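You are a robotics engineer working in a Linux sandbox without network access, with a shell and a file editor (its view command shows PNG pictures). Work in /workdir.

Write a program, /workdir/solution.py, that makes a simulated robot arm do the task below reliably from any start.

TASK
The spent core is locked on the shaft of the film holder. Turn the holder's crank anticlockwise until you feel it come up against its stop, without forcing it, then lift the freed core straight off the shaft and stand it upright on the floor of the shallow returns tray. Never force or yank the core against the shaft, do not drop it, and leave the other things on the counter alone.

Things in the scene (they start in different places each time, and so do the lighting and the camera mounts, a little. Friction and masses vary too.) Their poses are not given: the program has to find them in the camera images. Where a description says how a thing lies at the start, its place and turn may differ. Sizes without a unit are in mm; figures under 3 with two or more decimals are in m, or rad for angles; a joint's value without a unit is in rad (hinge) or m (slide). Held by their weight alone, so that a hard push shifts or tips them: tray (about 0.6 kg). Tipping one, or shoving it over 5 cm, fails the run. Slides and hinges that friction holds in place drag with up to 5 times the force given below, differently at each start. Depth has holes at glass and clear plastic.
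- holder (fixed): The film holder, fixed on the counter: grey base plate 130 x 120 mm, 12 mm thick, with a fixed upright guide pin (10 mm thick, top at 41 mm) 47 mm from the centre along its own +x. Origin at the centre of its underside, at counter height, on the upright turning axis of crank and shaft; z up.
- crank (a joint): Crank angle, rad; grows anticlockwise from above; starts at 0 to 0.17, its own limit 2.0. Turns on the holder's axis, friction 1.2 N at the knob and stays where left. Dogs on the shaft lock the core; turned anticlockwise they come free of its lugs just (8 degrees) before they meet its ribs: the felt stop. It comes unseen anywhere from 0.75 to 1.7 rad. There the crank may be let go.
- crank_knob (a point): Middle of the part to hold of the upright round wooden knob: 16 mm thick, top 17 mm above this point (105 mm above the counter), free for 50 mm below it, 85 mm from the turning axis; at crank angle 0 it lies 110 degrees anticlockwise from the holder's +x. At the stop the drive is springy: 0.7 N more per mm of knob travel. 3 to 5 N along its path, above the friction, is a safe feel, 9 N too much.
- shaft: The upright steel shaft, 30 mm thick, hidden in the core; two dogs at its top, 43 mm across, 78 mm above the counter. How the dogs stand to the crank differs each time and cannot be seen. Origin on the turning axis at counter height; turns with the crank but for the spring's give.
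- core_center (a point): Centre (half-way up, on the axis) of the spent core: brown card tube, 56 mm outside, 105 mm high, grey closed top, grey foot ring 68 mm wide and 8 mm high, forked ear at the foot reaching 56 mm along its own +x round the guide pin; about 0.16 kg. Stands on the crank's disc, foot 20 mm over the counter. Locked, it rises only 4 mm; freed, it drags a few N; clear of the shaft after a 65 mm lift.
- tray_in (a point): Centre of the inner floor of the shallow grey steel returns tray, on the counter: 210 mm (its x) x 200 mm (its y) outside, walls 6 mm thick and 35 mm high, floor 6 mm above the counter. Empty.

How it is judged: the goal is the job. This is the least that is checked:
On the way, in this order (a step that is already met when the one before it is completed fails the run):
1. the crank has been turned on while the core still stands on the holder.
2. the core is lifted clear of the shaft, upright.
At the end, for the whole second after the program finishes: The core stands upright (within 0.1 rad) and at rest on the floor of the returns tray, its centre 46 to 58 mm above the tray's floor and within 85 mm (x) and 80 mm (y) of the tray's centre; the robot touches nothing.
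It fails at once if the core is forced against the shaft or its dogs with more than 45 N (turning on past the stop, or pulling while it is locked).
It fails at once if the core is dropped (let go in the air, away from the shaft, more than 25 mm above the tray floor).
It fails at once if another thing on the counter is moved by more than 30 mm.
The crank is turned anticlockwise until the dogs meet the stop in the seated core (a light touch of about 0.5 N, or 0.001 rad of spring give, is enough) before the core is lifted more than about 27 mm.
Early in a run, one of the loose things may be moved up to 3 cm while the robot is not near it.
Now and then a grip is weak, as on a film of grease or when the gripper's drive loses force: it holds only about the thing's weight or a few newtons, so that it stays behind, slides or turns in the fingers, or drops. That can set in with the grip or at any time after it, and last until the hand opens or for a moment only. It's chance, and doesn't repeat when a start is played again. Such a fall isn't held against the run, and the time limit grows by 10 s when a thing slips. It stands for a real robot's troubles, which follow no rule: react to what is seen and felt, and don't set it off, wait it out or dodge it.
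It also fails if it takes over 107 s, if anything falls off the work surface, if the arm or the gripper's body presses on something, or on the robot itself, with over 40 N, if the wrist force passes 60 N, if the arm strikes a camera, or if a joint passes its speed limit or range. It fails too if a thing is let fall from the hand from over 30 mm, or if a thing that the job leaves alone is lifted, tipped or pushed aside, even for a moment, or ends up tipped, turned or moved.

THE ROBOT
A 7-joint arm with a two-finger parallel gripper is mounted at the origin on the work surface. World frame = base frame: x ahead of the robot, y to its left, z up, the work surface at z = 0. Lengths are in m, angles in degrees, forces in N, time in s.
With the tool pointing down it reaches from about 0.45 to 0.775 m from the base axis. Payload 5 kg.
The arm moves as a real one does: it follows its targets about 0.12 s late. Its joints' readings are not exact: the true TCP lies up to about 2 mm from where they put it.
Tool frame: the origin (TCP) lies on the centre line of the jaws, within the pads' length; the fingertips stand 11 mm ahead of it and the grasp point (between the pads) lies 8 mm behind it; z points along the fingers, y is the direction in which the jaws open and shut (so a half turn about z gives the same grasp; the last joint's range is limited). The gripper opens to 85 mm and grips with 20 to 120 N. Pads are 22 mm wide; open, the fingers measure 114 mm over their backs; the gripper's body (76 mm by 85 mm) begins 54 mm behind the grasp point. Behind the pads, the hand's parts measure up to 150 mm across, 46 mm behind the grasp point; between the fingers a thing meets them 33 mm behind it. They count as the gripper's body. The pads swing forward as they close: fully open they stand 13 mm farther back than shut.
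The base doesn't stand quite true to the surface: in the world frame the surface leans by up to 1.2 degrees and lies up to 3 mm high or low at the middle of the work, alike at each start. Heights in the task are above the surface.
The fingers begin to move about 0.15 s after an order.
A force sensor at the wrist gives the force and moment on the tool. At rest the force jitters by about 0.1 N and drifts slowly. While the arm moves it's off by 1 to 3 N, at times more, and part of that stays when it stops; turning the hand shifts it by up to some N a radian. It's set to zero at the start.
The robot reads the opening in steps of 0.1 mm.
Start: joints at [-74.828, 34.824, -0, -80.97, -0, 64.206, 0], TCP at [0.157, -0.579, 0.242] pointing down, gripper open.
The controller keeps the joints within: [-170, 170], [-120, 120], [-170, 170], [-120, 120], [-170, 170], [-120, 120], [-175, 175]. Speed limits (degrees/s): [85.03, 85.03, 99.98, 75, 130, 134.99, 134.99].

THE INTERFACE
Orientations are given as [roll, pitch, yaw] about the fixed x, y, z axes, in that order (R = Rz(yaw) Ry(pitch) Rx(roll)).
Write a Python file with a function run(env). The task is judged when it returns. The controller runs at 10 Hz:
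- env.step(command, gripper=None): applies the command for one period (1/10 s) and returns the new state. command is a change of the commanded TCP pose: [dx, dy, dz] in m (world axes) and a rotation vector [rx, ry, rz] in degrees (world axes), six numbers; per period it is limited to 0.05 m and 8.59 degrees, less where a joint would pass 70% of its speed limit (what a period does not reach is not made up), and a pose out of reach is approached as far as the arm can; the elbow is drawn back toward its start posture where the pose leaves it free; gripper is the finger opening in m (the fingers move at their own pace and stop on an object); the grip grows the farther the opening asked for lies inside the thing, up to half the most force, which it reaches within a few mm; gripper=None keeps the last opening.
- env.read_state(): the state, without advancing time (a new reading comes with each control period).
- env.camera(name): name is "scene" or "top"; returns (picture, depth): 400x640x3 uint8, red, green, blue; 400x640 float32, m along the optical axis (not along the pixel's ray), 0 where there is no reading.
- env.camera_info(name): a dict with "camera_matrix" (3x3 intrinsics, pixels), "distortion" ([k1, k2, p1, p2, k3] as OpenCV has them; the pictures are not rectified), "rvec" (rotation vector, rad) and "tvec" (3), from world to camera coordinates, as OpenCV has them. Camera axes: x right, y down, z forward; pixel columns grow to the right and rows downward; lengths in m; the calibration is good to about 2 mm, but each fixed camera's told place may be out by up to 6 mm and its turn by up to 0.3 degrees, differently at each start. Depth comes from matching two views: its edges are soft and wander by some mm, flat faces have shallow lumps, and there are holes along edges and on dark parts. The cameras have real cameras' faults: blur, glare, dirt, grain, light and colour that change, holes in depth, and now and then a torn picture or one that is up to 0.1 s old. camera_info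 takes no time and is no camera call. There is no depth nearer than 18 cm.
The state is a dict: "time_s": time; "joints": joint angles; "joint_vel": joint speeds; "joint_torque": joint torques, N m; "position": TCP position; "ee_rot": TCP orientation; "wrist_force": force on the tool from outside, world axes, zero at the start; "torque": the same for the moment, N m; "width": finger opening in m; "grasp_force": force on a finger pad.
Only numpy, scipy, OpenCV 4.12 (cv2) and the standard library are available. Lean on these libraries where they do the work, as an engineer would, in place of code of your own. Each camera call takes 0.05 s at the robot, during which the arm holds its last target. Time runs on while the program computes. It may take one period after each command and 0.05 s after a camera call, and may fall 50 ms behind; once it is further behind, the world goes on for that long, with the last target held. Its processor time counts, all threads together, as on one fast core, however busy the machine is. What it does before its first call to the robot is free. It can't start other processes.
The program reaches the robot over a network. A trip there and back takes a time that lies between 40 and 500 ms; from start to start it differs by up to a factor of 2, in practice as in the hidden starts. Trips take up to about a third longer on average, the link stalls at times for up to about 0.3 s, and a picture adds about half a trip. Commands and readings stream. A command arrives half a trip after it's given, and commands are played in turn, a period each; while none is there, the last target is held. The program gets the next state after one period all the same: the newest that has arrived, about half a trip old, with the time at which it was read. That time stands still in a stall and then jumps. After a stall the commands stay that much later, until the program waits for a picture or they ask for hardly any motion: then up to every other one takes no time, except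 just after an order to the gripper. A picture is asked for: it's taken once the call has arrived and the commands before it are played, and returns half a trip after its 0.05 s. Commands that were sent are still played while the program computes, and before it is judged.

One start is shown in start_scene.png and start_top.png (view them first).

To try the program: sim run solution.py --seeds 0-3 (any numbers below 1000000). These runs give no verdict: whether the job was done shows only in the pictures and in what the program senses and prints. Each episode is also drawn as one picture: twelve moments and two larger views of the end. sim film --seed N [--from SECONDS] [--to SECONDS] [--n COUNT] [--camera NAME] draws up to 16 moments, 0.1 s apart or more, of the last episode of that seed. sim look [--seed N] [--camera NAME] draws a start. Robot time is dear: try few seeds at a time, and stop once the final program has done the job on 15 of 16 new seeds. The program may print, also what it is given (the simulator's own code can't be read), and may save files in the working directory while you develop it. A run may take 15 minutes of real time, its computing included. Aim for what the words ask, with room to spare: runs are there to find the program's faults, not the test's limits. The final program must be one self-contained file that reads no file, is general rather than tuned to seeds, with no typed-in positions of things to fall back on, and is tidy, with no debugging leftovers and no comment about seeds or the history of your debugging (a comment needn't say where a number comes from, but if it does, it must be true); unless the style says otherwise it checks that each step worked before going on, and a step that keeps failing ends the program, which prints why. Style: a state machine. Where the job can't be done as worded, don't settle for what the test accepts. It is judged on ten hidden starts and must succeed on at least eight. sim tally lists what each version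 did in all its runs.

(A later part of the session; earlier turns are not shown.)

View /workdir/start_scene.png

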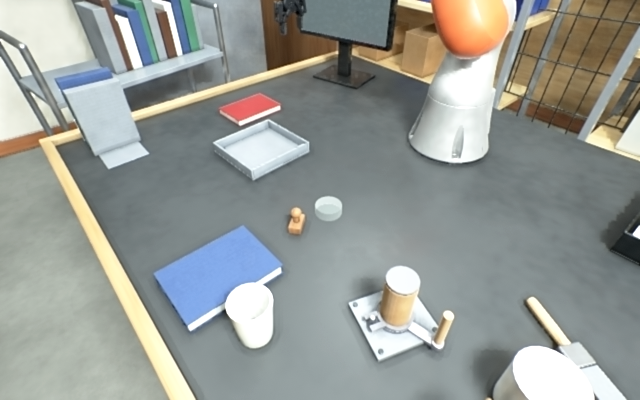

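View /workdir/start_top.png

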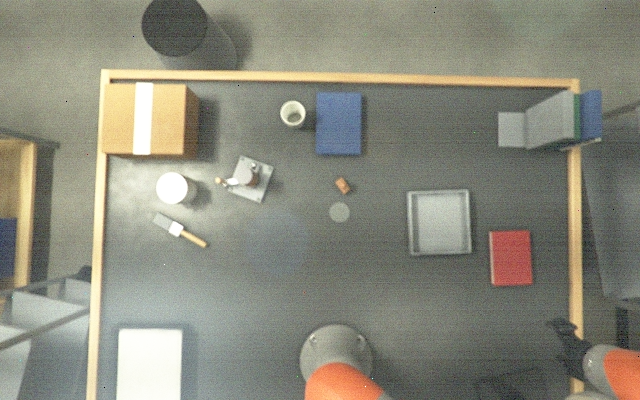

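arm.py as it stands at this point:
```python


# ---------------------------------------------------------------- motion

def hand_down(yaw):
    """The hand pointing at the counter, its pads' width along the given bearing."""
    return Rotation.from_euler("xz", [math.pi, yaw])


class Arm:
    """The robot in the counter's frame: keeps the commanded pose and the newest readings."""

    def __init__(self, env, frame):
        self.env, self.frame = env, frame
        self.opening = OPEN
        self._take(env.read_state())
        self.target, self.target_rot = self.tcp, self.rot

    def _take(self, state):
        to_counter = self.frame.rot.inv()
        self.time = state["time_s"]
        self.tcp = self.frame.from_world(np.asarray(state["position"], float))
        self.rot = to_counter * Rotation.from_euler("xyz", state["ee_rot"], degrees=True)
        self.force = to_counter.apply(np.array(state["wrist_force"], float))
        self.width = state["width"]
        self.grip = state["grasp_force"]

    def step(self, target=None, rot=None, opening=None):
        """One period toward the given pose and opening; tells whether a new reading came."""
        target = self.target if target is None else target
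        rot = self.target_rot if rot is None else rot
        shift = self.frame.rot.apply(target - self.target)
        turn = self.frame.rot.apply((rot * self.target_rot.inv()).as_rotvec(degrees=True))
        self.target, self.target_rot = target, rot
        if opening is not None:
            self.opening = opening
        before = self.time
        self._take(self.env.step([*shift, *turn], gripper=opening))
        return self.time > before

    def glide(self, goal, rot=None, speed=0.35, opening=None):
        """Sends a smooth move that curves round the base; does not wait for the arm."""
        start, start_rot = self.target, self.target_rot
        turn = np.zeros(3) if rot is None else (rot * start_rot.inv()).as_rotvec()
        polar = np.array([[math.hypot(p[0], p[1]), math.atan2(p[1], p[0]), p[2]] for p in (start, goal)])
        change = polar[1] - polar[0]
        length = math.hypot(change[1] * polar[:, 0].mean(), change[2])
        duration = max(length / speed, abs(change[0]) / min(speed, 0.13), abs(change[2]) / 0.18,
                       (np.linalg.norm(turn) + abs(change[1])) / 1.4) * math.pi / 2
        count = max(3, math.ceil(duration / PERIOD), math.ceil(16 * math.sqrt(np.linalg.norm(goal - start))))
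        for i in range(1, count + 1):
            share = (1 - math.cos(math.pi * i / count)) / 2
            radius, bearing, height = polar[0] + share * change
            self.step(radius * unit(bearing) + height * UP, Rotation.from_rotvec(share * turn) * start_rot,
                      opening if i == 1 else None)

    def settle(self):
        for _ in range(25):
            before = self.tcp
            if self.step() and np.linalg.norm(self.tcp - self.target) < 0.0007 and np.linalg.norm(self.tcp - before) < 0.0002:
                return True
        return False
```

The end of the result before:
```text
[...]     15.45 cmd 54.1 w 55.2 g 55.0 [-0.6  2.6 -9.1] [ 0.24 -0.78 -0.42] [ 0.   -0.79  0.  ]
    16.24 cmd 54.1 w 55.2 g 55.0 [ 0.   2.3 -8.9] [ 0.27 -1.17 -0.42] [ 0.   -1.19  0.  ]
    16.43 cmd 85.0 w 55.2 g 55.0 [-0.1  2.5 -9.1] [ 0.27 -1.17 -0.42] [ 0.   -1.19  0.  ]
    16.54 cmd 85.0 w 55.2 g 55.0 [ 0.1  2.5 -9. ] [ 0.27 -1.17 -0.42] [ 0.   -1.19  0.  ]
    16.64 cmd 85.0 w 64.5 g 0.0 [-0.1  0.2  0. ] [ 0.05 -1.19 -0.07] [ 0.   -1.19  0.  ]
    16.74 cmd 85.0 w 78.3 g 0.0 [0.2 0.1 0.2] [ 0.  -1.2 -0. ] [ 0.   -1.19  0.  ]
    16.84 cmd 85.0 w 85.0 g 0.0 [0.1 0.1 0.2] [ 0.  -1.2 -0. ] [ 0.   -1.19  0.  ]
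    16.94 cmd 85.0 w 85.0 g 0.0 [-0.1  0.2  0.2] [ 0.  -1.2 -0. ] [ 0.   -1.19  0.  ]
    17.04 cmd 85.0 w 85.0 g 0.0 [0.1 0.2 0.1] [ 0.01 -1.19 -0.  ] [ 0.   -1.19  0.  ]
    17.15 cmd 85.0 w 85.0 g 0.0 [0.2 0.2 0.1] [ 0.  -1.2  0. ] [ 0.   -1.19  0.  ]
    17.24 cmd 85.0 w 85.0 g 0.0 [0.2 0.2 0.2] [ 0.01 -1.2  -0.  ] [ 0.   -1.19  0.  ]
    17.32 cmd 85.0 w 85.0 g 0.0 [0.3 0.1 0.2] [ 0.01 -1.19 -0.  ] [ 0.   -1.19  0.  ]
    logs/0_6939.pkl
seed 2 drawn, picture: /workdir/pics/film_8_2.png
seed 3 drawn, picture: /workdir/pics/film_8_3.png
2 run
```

```bash
cd /workdir; python3 - <<'E'
s=open('arm.py').read()
s=s[:s.index('    def settle')]+'''    def settle(self):
        """Waits until the arm stands still at its target; tells whether it got there."""
        deadline = self.time + 2.5
        while self.time < deadline:
            before = self.tcp
            if (self.step() and np.linalg.norm(self.tcp - self.target) < 0.001
                    and np.linalg.norm(self.tcp - before) < 0.0004
                    and (self.rot * self.target_rot.inv()).magnitude() < 0.005):
                return True
        return False

    def move(self, goal, rot=None, speed=0.35, opening=None):
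        """Goes to a pose and makes up what the controller left out on the way."""
        rot = self.target_rot if rot is None else rot
        for _ in range(2):
            self.glide(goal, rot, speed, opening)
            if self.settle():
                return
            self.target, self.target_rot = self.tcp, self.rot
        if np.linalg.norm(self.tcp - goal) > 0.004:
            raise Abort(f"the arm does not get to {np.round(goal, 3)}")

    def set_opening(self, opening):
        """Moves the free fingers and waits for them."""
        self.step(opening=opening)
        deadline = self.time + 3.0
        while abs(self.width - opening) > 0.0015:
            if self.time > deadline:
                raise Abort("the fingers do not reach their opening")
            self.step()

    def mean_force(self, count=3):
        readings = []
        while len(readings) < count:
            if self.step():
                readings.append(self.force)
        return np.mean(readings, axis=0)


def advance(room, speed):
    """How far to go in this period with this much room left; eases off as the room runs out."""
    return float(np.clip(0.6 * room, 0.0, speed * PERIOD))
'''
open('arm.py','w').write(s)
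E
cat > job.py <<'E'


# ---------------------------------------------------------------- the job

class Job:
    def __init__(self, env):
        self.env = env
        self.cameras = [Camera(env, name) for name in ("scene", "top")]
        self.arm = None

    def look(self):
        return [camera.look() for camera in self.cameras]

    def survey(self):
        views = self.look()
        axes = find_standing_core(views, SEAT_HEIGHT)
        self.knob_bearing = self.first_bearing = find_knob(views, axes)
        self.tray = find_tray(views)
        self.axis = at_height(np.mean(axes, axis=0), 0.0)
        self.arm = Arm(self.env, CounterFrame(np.mean([c.frame.plane for c in self.cameras], axis=0)))
        print(axes,self.knob_bearing,self.tray)
        return self.feel_axis

    def crank_yaw(self, bearing):
        middle = self.first_bearing + 0.85
        outward = math.atan2(self.axis[1], self.axis[0])
        return outward + wrap(middle - outward, math.pi) + bearing - middle

    def centre_on_core(self, start):
        """Closes until a pad touches the core, then centres the jaws on it."""
        arm = self.arm
        jaw = arm.target_rot.apply([0.0, 1.0, 0.0])
        rest = arm.mean_force(2)
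        arm.step(opening=start)
        deadline = arm.time + 8.0
        free_width = arm.width
        while arm.grip < 0.15 and abs((arm.force - rest) @ jaw) < 1.0:
            if arm.width < 2 * CORE_RADIUS + 0.0008:
                print('centred')
                return
            if arm.time > deadline:
                raise Abort("the fingers do not close on the core")
            free_width = arm.width
            room = min(arm.opening - (arm.width - 0.004), arm.opening - 2 * CORE_RADIUS + 0.0002)
            arm.step(opening=arm.opening - advance(room, 0.008))
        touch_width = min((free_width + arm.width) / 2, arm.width + 0.001)
        side = np.sign((arm.mean_force(2) - rest) @ jaw)
        print('touch',touch_width,side,arm.force-rest,arm.grip)
        arm.step(arm.target + side * (touch_width / 2 - CORE_RADIUS) * jaw)

    def feel_axis(self):
        arm = self.arm
        yaw = self.crank_yaw(self.knob_bearing)
        arm.glide(at_height(self.axis, 0.165), hand_down(yaw + math.pi / 2))
        arm.move(at_height(self.axis, 0.097), speed=0.12)
        self.centre_on_core(0.076)
        arm.step(opening=OPEN)
        arm.move(arm.target, hand_down(yaw))
        self.centre_on_core(0.076)
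        print('axis corr',arm.target-self.axis)
        self.axis = at_height(arm.target, 0.0)
        arm.step(opening=OPEN)
        arm.glide(at_height(self.axis, 0.16))
        return self.turn_crank

    def on_crank(self, bearing, height=KNOB_HEIGHT - 0.008):
        return self.axis + CRANK_RADIUS * unit(bearing) + height * UP, hand_down(self.crank_yaw(bearing))

    def turn_crank(self):
        arm = self.arm
        bearing = self.knob_bearing + 0.03
        arm.glide(*self.on_crank(bearing, 0.15), opening=0.05)
        arm.move(*self.on_crank(bearing), speed=0.12)
        arm.set_opening(0.022)
        rest = arm.mean_force(2)
        felt = []
        while True:
            seen = bearing + wrap(math.atan2(*(arm.tcp - self.axis)[1::-1]) - bearing)
            travel = (seen - self.first_bearing) * CRANK_RADIUS
            push = -(arm.force - rest) @ unit(seen + math.pi / 2)
            felt.append((travel, push))
            earlier = [f for s, f in felt if max(0.015, travel - 0.03) < s < travel - 0.009]
            rise = push - np.median(earlier) if travel > 0.04 else 0.0
            print('%.2f s %.1f push %.2f g %.2f rise %.2f rad %.2f z %.2f'%(arm.time,travel*1e3,push,arm.grip*2,rise,(arm.force-rest)@unit(seen),(arm.force-rest)[2]))
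            if rise > 3.2 or travel>1.85*CRANK_RADIUS or push>14:
                break
            reach = max(travel + (4.5 - max(rise, 0.0)) / 700, 0.042)
            bearing += advance(reach - (bearing - self.first_bearing) * CRANK_RADIUS, 0.014) / CRANK_RADIUS
            arm.step(*self.on_crank(bearing))
        arm.settle()
        print('end',-(arm.force - rest) @ unit(seen + math.pi / 2),arm.grip*2)
        back = seen - (rise / 700 + 0.006 - 0.001) / CRANK_RADIUS
        for b in np.linspace(bearing, back, 9)[1:]:
            arm.step(*self.on_crank(b))
        arm.settle()
        print('back',-(arm.force - rest) @ unit(seen + math.pi / 2),arm.grip*2)
        arm.set_opening(0.04)
        arm.glide(at_height(arm.target, 0.16))
        return self.grasp

    def grasp(self):
        arm = self.arm
        arm.glide(at_height(self.axis, 0.16), opening=OPEN)
        self.look()
        arm.move(at_height(self.axis, 0.097), speed=0.12)
        self.centre_on_core(0.064)
        arm.step(opening=0.057)
        arm.settle()
        self.rest = arm.mean_force()
        arm.step(opening=0.05)
        for _ in range(10): arm.step()
        print('grip',arm.width,arm.grip,arm.force-self.rest)
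        return self.lift

    def lift(self):
        arm = self.arm
        start = arm.target[2]
        while True:
            lifted = arm.tcp[2] - start
            f = arm.force - self.rest
            print('%.2f h %.1f w %.1f g %.1f'%(arm.time,lifted*1e3,arm.width*1e3,arm.grip),f.round(1))
            if f[2] < -18: raise Abort('locked')
            if lifted > 0.07: break
            lead = np.interp(lifted, [0.006, 0.008, 0.014, 0.02], [0.001, 0.003, 0.004, 0.016])
            reach = max(lifted + lead, 0.003)
            arm.step(arm.target + advance(reach - (arm.target[2] - start), 0.03) * UP)
        arm.move(at_height(arm.target, start + 0.108))
        self.cameras[0].look()
        arm.glide(at_height(self.tray[0], arm.target[2]))
        arm.move(at_height(self.tray[0], start - 0.014 + 0.045))
        self.cameras[0].look()
        arm.move(at_height(self.tray[0], start - 0.014 + 0.008))
        rest = arm.mean_force()
        while (arm.force - rest)[2] < 4 and arm.tcp[2] > start - 0.024:
            arm.step(arm.target - advance(arm.target[2] - arm.tcp[2] + 0.001, 0.006) * UP)
            print('%.2f h %.1f'%(arm.time,(arm.tcp[2]-start+.014)*1e3),(arm.force-rest).round(1))
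        arm.set_opening(OPEN)
        arm.move(at_height(arm.target, 0.2))
        self.look()
        return None


def run(env):
    job = Job(env)
    state = job.survey
    while state:
        state = state()
        print('--', state and state.__name__, job.arm.time)
E
cat base.py arm.py job.py log.py > t.py; sim run t.py --seeds 0 > o0.txt;  sim run t.py --seeds 4 > o1.txt; cat o0.txt; awk '!/ push | h / || NR%3==0' o1.txt
```

```text
seed 0: ran (58.32 s, 0.27 s of it while the program computed)
  peaks (forces smoothed over 0.04 s; joint_speed as a share of its limit): {'wrist_N': 21.06, 'joint_speed': 0.49}
  printed:
    [array([0.52641512, 0.23139285]), array([0.53667231, 0.23318099])] 1.4802644057250969 (array([ 0.5625, -0.1025]), np.float64(0.17453292519943295))
    -- feel_axis 0.7167
    touch 0.06439999999999999 -1.0 [0.14013514 0.50210166 0.52541166] 0.2857721243344713
    touch 0.05803 -1.0 [-0.39808108 -0.32139383  3.61290433] 8.053786510135978
    axis corr [0.00139056 0.00409104 0.097     ]
    -- turn_crank 15.9417
    18.84 s 2.6 push -0.07 g 0.00 rise 0.00 rad -0.07 z -0.10
    18.93 s 2.5 push 0.02 g 0.00 rise 0.00 rad -0.05 z -0.02
    19.04 s 2.5 push -0.01 g 0.00 rise 0.00 rad -0.08 z -0.06
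    19.12 s 2.6 push 0.09 g 0.00 rise 0.00 rad -0.30 z 0.21
    19.24 s 3.6 push -0.60 g 0.00 rise 0.00 rad 0.10 z 0.08
    19.33 s 4.8 push -0.49 g 0.00 rise 0.00 rad -0.45 z -0.72
    19.43 s 6.1 push -0.08 g 0.00 rise 0.00 rad 0.01 z -0.44
    19.55 s 7.8 push 0.07 g 0.00 rise 0.00 rad -0.14 z -0.41
    19.65 s 8.9 push 5.42 g 5.17 rise 0.00 rad -0.10 z -2.62
    19.74 s 10.1 push 4.68 g 5.17 rise 0.00 rad -0.40 z -2.71
    19.84 s 11.5 push 4.63 g 5.18 rise 0.00 rad -0.70 z -3.45
    19.94 s 12.9 push 4.81 g 5.19 rise 0.00 rad -0.49 z -3.13
    20.05 s 14.4 push 4.96 g 5.29 rise 0.00 rad -0.41 z -3.66
    20.15 s 15.8 push 5.25 g 5.30 rise 0.00 rad -0.53 z -3.01
    20.25 s 17.2 push 4.98 g 5.33 rise 0.00 rad -0.13 z -3.66
    20.34 s 18.5 push 5.23 g 5.34 rise 0.00 rad -0.24 z -3.64
    20.44 s 19.9 push 5.33 g 5.35 rise 0.00 rad 0.39 z -3.42
    20.53 s 21.2 push 5.19 g 5.36 rise 0.00 rad -0.03 z -3.72
    20.64 s 22.7 push 5.36 g 5.37 rise 0.00 rad -0.12 z -4.25
    20.74 s 24.1 push 4.61 g 5.38 rise 0.00 rad 0.43 z -4.59
    20.84 s 25.5 push 5.06 g 5.39 rise 0.00 rad 0.39 z -3.94
    20.93 s 26.8 push 4.73 g 5.40 rise 0.00 rad 0.30 z -4.69
    21.04 s 28.3 push 4.68 g 5.41 rise 0.00 rad 0.62 z -4.37
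    21.13 s 29.6 push 5.35 g 5.42 rise 0.00 rad 1.12 z -4.35
    21.23 s 31.0 push 5.74 g 5.43 rise 0.00 rad 0.42 z -4.44
    21.34 s 32.6 push 5.14 g 5.44 rise 0.00 rad 0.81 z -4.44
    21.44 s 34.0 push 4.89 g 5.45 rise 0.00 rad 1.17 z -4.55
    21.53 s 35.2 push 4.67 g 5.46 rise 0.00 rad 1.56 z -4.89
    21.62 s 36.4 push 5.23 g 5.47 rise 0.00 rad 1.31 z -5.24
    21.74 s 38.2 push 5.31 g 5.49 rise 0.00 rad 1.40 z -5.20
    21.84 s 39.5 push 5.71 g 5.50 rise 0.00 rad 1.29 z -4.87
    21.91 s 40.3 push 5.10 g 5.49 rise -0.11 rad 1.15 z -4.61
    22.05 s 41.7 push 5.02 g 5.50 rise -0.17 rad 1.41 z -5.28
    22.12 s 42.7 push 4.97 g 5.52 rise -0.22 rad 1.09 z -5.38
    22.15 s 43.0 push 5.16 g 5.52 rise -0.01 rad 1.52 z -5.89
    22.15 s 43.0 push 5.16 g 5.52 rise -0.01 rad 1.52 z -5.89
    22.43 s 46.4 push 5.13 g 5.51 rise -0.01 rad 2.02 z -5.64
    22.52 s 47.0 push 5.30 g 5.52 rise 0.16 rad 1.85 z -5.81
    22.64 s 48.0 push 4.57 g 5.54 rise -0.62 rad 1.84 z -5.85
    22.75 s 48.6 push 5.07 g 5.53 rise -0.11 rad 1.97 z -5.84
    22.85 s 49.3 push 5.72 g 5.59 rise 0.55 rad 2.19 z -6.12
    22.94 s 50.4 push 5.02 g 5.57 rise -0.12 rad 2.49 z -5.58
    23.03 s 51.7 push 4.72 g 5.58 rise -0.38 rad 2.13 z -5.81
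    23.13 s 52.9 push 5.16 g 5.57 rise 0.05 rad 2.05 z -5.66
    23.24 s 53.9 push 4.65 g 5.56 rise -0.46 rad 2.36 z -5.52
    23.32 s 54.4 push 5.22 g 5.59 rise 0.10 rad 2.35 z -6.08
    23.44 s 55.7 push 5.12 g 5.60 rise -0.02 rad 2.59 z -5.94
    23.54 s 56.9 push 5.55 g 5.60 rise 0.40 rad 2.33 z -6.11
    23.64 s 58.1 push 4.85 g 5.60 rise -0.28 rad 2.46 z -6.28
    23.75 s 59.2 push 4.82 g 5.60 rise -0.33 rad 2.57 z -5.96
    23.81 s 59.7 push 5.49 g 5.60 rise 0.36 rad 2.14 z -6.30
    23.93 s 60.9 push 5.24 g 5.60 rise 0.11 rad 2.05 z -6.17
    24.04 s 62.0 push 5.07 g 5.62 rise -0.06 rad 2.92 z -6.43
    24.06 s 62.2 push 5.10 g 5.63 rise -0.03 rad 2.70 z -6.75
    24.06 s 62.2 push 5.10 g 5.63 rise -0.03 rad 2.70 z -6.75
    24.35 s 65.2 push 4.91 g 5.58 rise -0.21 rad 1.96 z -5.67
    24.44 s 65.9 push 4.60 g 5.63 rise -0.53 rad 2.51 z -5.95
    24.51 s 66.5 push 4.55 g 5.65 rise -0.58 rad 2.59 z -5.90
    24.63 s 67.5 push 5.10 g 5.61 rise -0.02 rad 2.85 z -6.19
    24.73 s 68.0 push 4.75 g 5.66 rise -0.37 rad 3.22 z -5.76
    24.84 s 69.0 push 5.61 g 5.69 rise 0.50 rad 2.55 z -6.23
    24.93 s 70.2 push 5.15 g 5.69 rise 0.04 rad 3.31 z -6.15
    25.05 s 71.5 push 5.07 g 5.69 rise -0.03 rad 2.83 z -6.33
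    25.14 s 72.4 push 4.72 g 5.69 rise -0.39 rad 2.87 z -6.03
    25.25 s 73.3 push 4.73 g 5.60 rise -0.37 rad 1.97 z -6.09
    25.34 s 73.9 push 4.76 g 5.70 rise -0.34 rad 3.52 z -6.08
    25.42 s 74.5 push 5.41 g 5.68 rise 0.31 rad 3.15 z -6.22
    25.53 s 76.0 push 4.83 g 5.72 rise -0.26 rad 2.96 z -6.13
    25.62 s 77.0 push 4.69 g 5.72 rise -0.38 rad 3.22 z -6.04
    25.73 s 78.2 push 4.75 g 5.72 rise -0.33 rad 4.04 z -5.51
    25.78 s 78.6 push 5.22 g 5.72 rise 0.13 rad 3.63 z -5.82
    25.78 s 78.6 push 5.22 g 5.72 rise 0.13 rad 3.63 z -5.82
    26.04 s 80.6 push 4.65 g 5.75 rise -0.45 rad 3.33 z -5.63
    26.14 s 81.8 push 5.17 g 5.75 rise 0.07 rad 3.00 z -6.39
    26.24 s 82.9 push 4.59 g 5.75 rise -0.48 rad 3.91 z -5.67
    26.32 s 83.6 push 4.69 g 5.70 rise -0.39 rad 3.51 z -6.06
    26.43 s 84.1 push 4.79 g 5.74 rise -0.30 rad 3.41 z -6.03
    26.53 s 85.1 push 5.32 g 5.77 rise 0.25 rad 3.68 z -6.20
    26.63 s 86.3 push 5.17 g 5.78 rise 0.18 rad 4.25 z -5.85
    26.74 s 87.5 push 4.58 g 5.78 rise -0.30 rad 3.95 z -6.00
    26.82 s 88.3 push 4.55 g 5.78 rise -0.52 rad 4.23 z -5.86
    26.92 s 89.2 push 5.10 g 5.74 rise 0.03 rad 3.95 z -6.05
    26.92 s 89.2 push 5.10 g 5.74 rise 0.03 rad 3.95 z -6.05
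    27.14 s 90.9 push 5.08 g 5.75 rise 0.09 rad 3.31 z -6.18
    27.24 s 92.1 push 5.31 g 5.81 rise 0.44 rad 4.18 z -6.00
    27.34 s 93.2 push 5.58 g 5.81 rise 0.81 rad 4.34 z -5.94
    27.44 s 94.2 push 5.01 g 5.81 rise 0.22 rad 4.23 z -5.61
    27.53 s 94.7 push 5.35 g 5.73 rise 0.56 rad 3.66 z -5.66
    27.64 s 95.6 push 5.12 g 5.78 rise 0.33 rad 4.30 z -5.53
    27.75 s 96.6 push 4.95 g 5.85 rise 0.14 rad 4.46 z -5.42
    27.82 s 97.2 push 5.16 g 5.79 rise 0.35 rad 4.00 z -5.80
    27.94 s 98.4 push 4.56 g 5.89 rise -0.27 rad 4.61 z -5.53
    28.04 s 99.3 push 5.13 g 5.86 rise 0.33 rad 4.18 z -5.24
    28.13 s 100.1 push 5.62 g 5.90 rise 0.79 rad 4.60 z -5.56
    28.24 s 101.2 push 5.18 g 6.22 rise 0.35 rad 4.84 z -6.22
    28.35 s 102.1 push 6.08 g 6.52 rise 1.27 rad 4.54 z -6.14
    28.42 s 102.7 push 5.77 g 6.76 rise 0.81 rad 4.91 z -5.64
    28.42 s 102.7 push 5.77 g 6.76 rise 0.81 rad 4.91 z -5.64
    28.42 s 102.7 push 5.77 g 6.76 rise 0.81 rad 4.91 z -5.64
    28.74 s 105.3 push 6.83 g 7.53 rise 1.74 rad 4.60 z -6.42
    28.85 s 105.9 push 7.05 g 7.76 rise 1.96 rad 4.23 z -7.07
    28.91 s 106.3 push 7.23 g 7.92 rise 2.12 rad 4.00 z -7.09
    29.02 s 106.9 push 8.00 g 8.28 rise 2.90 rad 4.26 z -6.97
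    29.14 s 107.3 push 7.79 g 8.51 rise 2.68 rad 4.14 z -7.10
    29.23 s 107.8 push 7.54 g 8.75 rise 2.43 rad 4.19 z -7.68
    29.35 s 108.4 push 8.35 g 8.99 rise 3.25 rad 4.04 z -7.33
    end 9.025757385187068 9.698165953159332
    back -4.260362396266715 3.7521086633205414
    -- grasp 32.5417
    touch 0.05964 1.0 [-3.85392263 -5.67473772  8.39734752] 3.497386530507356
    grip 0.055299999999999995 60.7567878998816 [-2.71600512 -1.97985176 11.43949777]
    -- lift 38.8667
    38.87 h 0.4 w 55.3 g 60.8 [-2.7 -2.  11.4]
    38.97 h 0.4 w 55.3 g 60.8 [-2.7 -2.  11.3]
    39.08 h 0.4 w 55.3 g 60.8 [-2.6 -2.  11.3]
    39.16 h 0.6 w 55.2 g 63.9 [ 0.4  0.4 -5. ]
    39.27 h 1.6 w 55.2 g 64.3 [ 1.1  0.8 -6.5]
    39.36 h 2.2 w 55.2 g 64.3 [ 1.   1.  -6.3]
    39.46 h 2.6 w 55.2 g 64.3 [ 1.1  1.  -6.1]
    39.55 h 2.8 w 55.2 g 64.3 [ 1.2  0.9 -6.1]
    39.66 h 2.9 w 55.2 g 64.3 [ 1.3  1.  -6.4]
    39.76 h 3.1 w 55.2 g 64.3 [ 1.1  0.8 -6.1]
    39.87 h 3.3 w 55.2 g 64.3 [ 1.2  0.9 -6.3]
    39.97 h 3.5 w 55.2 g 64.3 [ 1.1  1.1 -6.4]
    40.06 h 3.7 w 55.2 g 64.3 [ 1.2  1.1 -6.6]
    40.17 h 3.9 w 55.2 g 64.3 [ 1.3  1.2 -6.3]
    40.27 h 4.1 w 55.2 g 64.3 [ 1.3  1.1 -6. ]
    40.37 h 4.3 w 55.2 g 64.3 [ 1.2  1.1 -6.2]
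    40.47 h 4.5 w 55.2 g 64.3 [ 1.3  1.2 -6.5]
    40.56 h 4.6 w 55.2 g 64.3 [ 1.3  1.1 -6.4]
    40.67 h 4.9 w 55.2 g 64.3 [ 1.1  1.  -6.2]
    40.76 h 5.0 w 55.2 g 64.3 [ 1.2  1.2 -6.2]
    40.87 h 5.2 w 55.2 g 64.3 [ 1.   1.4 -6. ]
    40.96 h 5.4 w 55.2 g 64.3 [ 1.2  1.1 -6.2]
    41.07 h 5.6 w 55.2 g 64.3 [ 1.1  1.1 -6.5]
    41.17 h 5.8 w 55.2 g 64.3 [ 1.1  1.2 -6.4]
    41.27 h 6.0 w 55.2 g 64.3 [ 1.2  1.2 -6.3]
    41.37 h 6.2 w 55.2 g 64.3 [ 1.1  1.2 -6.2]
    41.46 h 6.4 w 55.2 g 64.3 [ 1.3  1.1 -6.6]
    41.58 h 6.6 w 55.2 g 64.3 [ 1.1  1.1 -6.3]
    41.67 h 6.8 w 55.2 g 64.3 [ 1.1  1.1 -6.8]
    41.77 h 7.1 w 55.2 g 64.3 [ 1.   1.2 -6.5]
    41.88 h 7.5 w 55.2 g 64.3 [ 1.2  1.2 -6.4]
    41.96 h 7.8 w 55.2 g 64.3 [ 1.2  1.  -6.5]
    42.05 h 8.3 w 55.2 g 64.3 [ 1.4  1.2 -6.7]
    42.16 h 8.8 w 55.2 g 64.3 [ 1.4  1.1 -6.8]
    42.27 h 9.5 w 55.2 g 64.3 [ 1.4  1.2 -6.5]
    42.36 h 10.1 w 55.2 g 64.3 [ 1.3  1.  -6.8]
    42.46 h 10.7 w 55.2 g 64.3 [ 1.1  1.1 -6.9]
    42.53 h 11.2 w 55.2 g 64.3 [ 0.9  1.1 -6.7]
    42.67 h 12.2 w 55.2 g 64.4 [ 1.4  1.2 -6.8]
    42.77 h 12.9 w 55.2 g 64.4 [ 1.6  1.3 -7. ]
    42.86 h 13.5 w 55.2 g 64.4 [ 1.3  1.7 -6.9]
    42.97 h 14.3 w 55.2 g 64.4 [ 1.3  1.8 -6.9]
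    43.07 h 15.2 w 55.2 g 64.4 [ 1.3  1.8 -6.6]
    43.13 h 15.8 w 55.2 g 64.4 [ 1.1  1.6 -6.9]
    43.23 h 16.6 w 55.2 g 64.4 [ 1.2  1.7 -6.6]
    43.36 h 18.2 w 55.2 g 64.4 [ 1.2  2.3 -6.9]
    43.48 h 20.3 w 55.2 g 64.4 [ 1.3  1.9 -6.5]
    43.58 h 22.3 w 55.2 g 64.4 [ 1.3  2.1 -6.6]
    43.67 h 24.5 w 55.2 g 64.4 [ 1.6  1.7 -6.2]
    43.77 h 27.6 w 55.2 g 64.4 [ 1.3  2.3 -5.6]
    43.86 h 30.1 w 55.2 g 64.4 [ 0.8  2.  -6.2]
    43.88 h 30.6 w 55.2 g 64.4 [ 1.6  1.8 -6.2]
    44.08 h 36.6 w 55.2 g 64.4 [ 1.3  2.2 -6.1]
    44.17 h 38.9 w 55.2 g 64.4 [ 1.4  2.7 -6.3]
    44.27 h 41.6 w 55.2 g 64.4 [ 1.5  2.4 -6.6]
    44.38 h 44.5 w 55.2 g 64.4 [ 0.9  2.5 -7. ]
    44.47 h 47.2 w 55.2 g 64.4 [ 1.5  2.8 -6.7]
    44.58 h 50.4 w 55.2 g 64.4 [ 1.3  2.4 -5.9]
    44.67 h 53.1 w 55.2 g 64.5 [ 1.3  1.8 -5.3]
    44.77 h 56.2 w 55.2 g 64.7 [ 0.5  1.3 -3.4]
    44.86 h 58.9 w 55.2 g 64.8 [-1.  -2.3 -2.6]
    44.97 h 62.1 w 55.2 g 64.8 [-0.1 -2.3 -3. ]
    45.08 h 65.4 w 55.2 g 64.8 [-0.4 -2.8 -2. ]
    45.15 h 67.6 w 55.2 g 64.8 [-1.  -2.8 -2.3]
    45.25 h 70.6 w 55.2 g 64.8 [-0.6 -2.2 -2.4]
    50.73 h 8.0 [-0.1 -0.   0. ]
    50.91 h 8.0 [ 0.1 -0.1  0. ]
    51.02 h 7.9 [ 0.1 -0.   0.1]
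    51.12 h 7.6 [-0.3 -0.2  0.1]
    51.23 h 7.2 [ 0.1 -0.  -0. ]
    51.33 h 7.0 [ 0.1 -0.  -0.1]
    51.42 h 6.9 [-0.1  0.   0. ]
    51.53 h 6.7 [-0.   0.  -0.1]
    51.62 h 6.5 [ 0.1 -0.   0.1]
    51.73 h 6.2 [ 0.  -0.  -0.1]
    51.83 h 6.1 [ 0.2 -0.1 -0. ]
    51.92 h 5.9 [-0.1 -0.  -0.2]
    52.03 h 5.6 [ 0.  -0.1 -0.1]
    52.10 h 5.5 [ 0.1 -0.1 -0.2]
    52.22 h 5.2 [ 0.  -0.1 -0.3]
    52.33 h 5.0 [-0.1 -0.2 -0.3]
    52.41 h 4.9 [-0.  -0.3 -0.2]
    52.53 h 4.6 [-0.1 -0.4 -0.2]
    52.62 h 4.4 [ 0.  -0.2 -0.2]
    52.73 h 4.2 [ 0.1 -0.3 -0.4]
    52.83 h 4.0 [ 0.2 -0.3 -0.3]
    52.89 h 3.9 [ 0.1 -0.3 -0.1]
    53.03 h 3.6 [ 0.1 -0.3 -0.1]
    53.12 h 3.4 [ 0.  -0.2 -0.2]
    53.23 h 3.1 [ 0.2 -0.2 -0.2]
    53.32 h 3.0 [ 0.1 -0.1  0. ]
    53.40 h 2.8 [ 0.1 -0.2 -0.2]
    53.52 h 2.5 [ 0.1 -0.2 -0.1]
    53.62 h 2.3 [ 0.1 -0.1 -0.1]
    53.71 h 2.2 [-0.  -0.1 -0.2]
    53.83 h 1.9 [-0.1 -0.4 -0.2]
    53.93 h 1.7 [-0.  -0.3 -0.1]
    54.01 h 1.6 [-0.  -0.2  0. ]
    54.12 h 1.4 [-1.2 -0.2  4.5]
    -- None 56.325
    logs/2_8389.pkl
seed 0 drawn, picture: /workdir/pics/film_9_0.png
1 run
seed 4: ran (59.47 s, 0.33 s of it while the program computed)
  peaks (forces smoothed over 0.04 s; joint_speed as a share of its limit): {'wrist_N': 14.38, 'joint_speed': 0.51}
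  printed:
    [array([0.65855563, 0.1564525 ]), array([0.65437089, 0.15432467])] 1.6765261285293362 (array([ 0.5375, -0.3225]), np.float64(-0.17453292519943295))
    -- feel_axis 0.7333
    touch 0.06005999999999999 -1.0 [-0.24778767  0.47028072  0.64909041] 0.28003491691833915
    touch 0.06783 -1.0 [1.42730186 0.07313988 1.25834938] 0.5658433880816105
    axis corr [0.00566774 0.00264289 0.097     ]
    -- turn_crank 16.3417
    19.54 s 2.5 push -0.04 g 0.00 rise 0.00 rad 0.04 z 0.03
    19.84 s 5.2 push -0.23 g 0.00 rise 0.00 rad -0.01 z 0.21
    20.14 s 9.1 push 3.97 g 3.65 rise 0.00 rad 0.45 z -1.83
    20.44 s 13.3 push 4.41 g 3.80 rise 0.00 rad -0.08 z -2.33
    20.73 s 17.4 push 3.49 g 3.81 rise 0.00 rad -0.03 z -2.35
    21.04 s 21.7 push 3.13 g 3.81 rise 0.00 rad 0.42 z -2.84
    21.34 s 25.9 push 3.86 g 3.82 rise 0.00 rad 0.40 z -3.02
    21.63 s 30.0 push 3.88 g 3.82 rise 0.00 rad -0.16 z -3.06
    21.94 s 34.3 push 3.61 g 3.84 rise 0.00 rad 0.23 z -2.65
    22.24 s 38.5 push 4.46 g 3.83 rise 0.00 rad 0.09 z -3.91
    22.53 s 42.2 push 4.44 g 3.82 rise 0.88 rad 0.18 z -3.92
    22.84 s 45.5 push 3.92 g 3.72 rise 0.31 rad -0.38 z -3.90
    23.14 s 49.1 push 4.07 g 3.81 rise 0.27 rad 0.13 z -4.14
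    23.44 s 52.3 push 4.05 g 3.79 rise 0.17 rad -0.26 z -4.16
    23.73 s 56.1 push 3.82 g 3.80 rise -0.12 rad -0.51 z -3.72
    24.04 s 60.0 push 4.97 g 3.80 rise 1.00 rad -0.47 z -3.89
    24.33 s 63.5 push 3.89 g 3.80 rise -0.17 rad 0.03 z -4.50
    24.64 s 67.0 push 4.10 g 3.85 rise 0.07 rad -0.13 z -4.28
    24.94 s 70.8 push 3.96 g 4.29 rise -0.08 rad -0.69 z -5.09
    25.24 s 74.3 push 5.82 g 5.43 rise 1.78 rad -0.75 z -5.72
    25.53 s 76.8 push 6.27 g 6.53 rise 2.20 rad -1.32 z -6.97
    25.84 s 78.7 push 7.22 g 7.36 rise 3.16 rad -2.13 z -7.87
    end 8.550600204344581 7.8879305720329285
    back -1.9185645153805264 2.0602351427078247
    -- grasp 28.5417
    touch 0.05803 1.0 [-7.65101396 -6.7123871  11.37363384] 5.004733325095003
    grip 0.055439999999999996 41.37219353055116 [-1.1238024  -0.51283506  1.76070333]
    -- lift 34.7667
    34.87 h 0.1 w 55.4 g 41.4 [-1.2 -0.6  1.8]
    35.17 h 1.6 w 55.4 g 39.1 [ 0.2  0.3 -4.9]
    35.47 h 2.7 w 55.4 g 37.7 [ 0.4  0.  -5.1]
    35.75 h 3.2 w 55.4 g 40.5 [ 0.5  0.4 -5.2]
    36.05 h 3.7 w 55.3 g 41.4 [ 0.5  0.4 -5.3]
    36.36 h 4.3 w 55.3 g 41.4 [ 0.5  0.5 -5.2]
    36.67 h 4.8 w 55.3 g 41.4 [ 0.5  0.5 -5.3]
    36.96 h 5.4 w 55.3 g 41.4 [ 0.7  0.6 -5.3]
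    37.27 h 5.9 w 55.3 g 41.4 [ 0.5  0.6 -5.4]
    37.57 h 6.4 w 55.3 g 41.4 [ 0.7  0.7 -5.7]
    37.88 h 7.0 w 55.3 g 41.4 [ 0.5  0.5 -5.7]
    38.15 h 8.0 w 55.3 g 41.4 [ 0.6  0.5 -5.4]
    38.47 h 9.9 w 55.2 g 41.4 [ 0.8  0.6 -5.2]
    38.77 h 11.9 w 55.2 g 41.4 [ 0.8  1.1 -5.5]
    39.05 h 14.0 w 55.0 g 41.4 [ 0.8  0.7 -5.1]
    39.37 h 16.7 w 55.0 g 41.4 [ 1.   1.1 -5.1]
    39.66 h 22.0 w 54.7 g 41.4 [ 1.4  1.2 -5.3]
    39.97 h 30.7 w 54.0 g 41.4 [ 1.2  1.5 -4.9]
    40.19 h 37.5 w 52.4 g 41.3 [ 1.1  1.5 -5.3]
    40.57 h 47.5 w 50.0 g 0.0 [ 0.8  0.4 -1.8]
    40.85 h 55.8 w 50.0 g 0.0 [ 0.7  0.6 -2.1]
    41.17 h 65.3 w 50.0 g 0.0 [ 0.4  1.  -1.5]
    47.54 h 8.0 [-0.1 -0.  -0. ]
    47.84 h 7.3 [ 0.   0.1 -0.1]
    48.14 h 6.7 [-0.2  0.2 -0. ]
    48.43 h 6.0 [0.1 0.3 0. ]
    48.73 h 5.3 [ 0.1  0.2 -0.2]
    49.04 h 4.6 [0.1 0.4 0.2]
    49.34 h 3.9 [0.1 0.4 0.1]
    49.64 h 3.2 [0.5 0.2 0.1]
    49.94 h 2.5 [0.1 0.2 0.2]
    50.23 h 1.8 [-0.   0.1  0.1]
    50.54 h 1.0 [0.1 0.2 0. ]
    50.84 h 0.3 [ 0.1  0.2 -0.2]
    51.13 h -0.3 [ 0.2  0.4 -0.4]
    51.44 h -1.1 [ 0.3  0.4 -0.1]
    51.74 h -1.8 [ 0.2  0.3 -0.2]
    52.04 h -2.5 [ 0.3  0.5 -0.1]
    52.34 h -3.2 [0.1 0.2 0. ]
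    52.62 h -3.8 [-0.   0.1 -0. ]
    52.94 h -4.6 [0.1 0.3 0.1]
    53.24 h -5.3 [-0.2  0.2  0.2]
    53.54 h -6.0 [0.  0.1 0.3]
    53.83 h -6.6 [0.  0.3 0.2]
    54.14 h -7.4 [-0.1  0.2  0.1]
    54.42 h -8.0 [0.  0.2 0.2]
    54.74 h -8.8 [-0.2  0.5  0.2]
    55.04 h -9.5 [-0.1  0.5 -0. ]
    55.33 h -10.2 [-0.1  0.3  0.1]
    -- None 57.6417
    logs/3_9449.pkl
seed 4 drawn, picture: /workdir/pics/film_10_4.png
1 run
```

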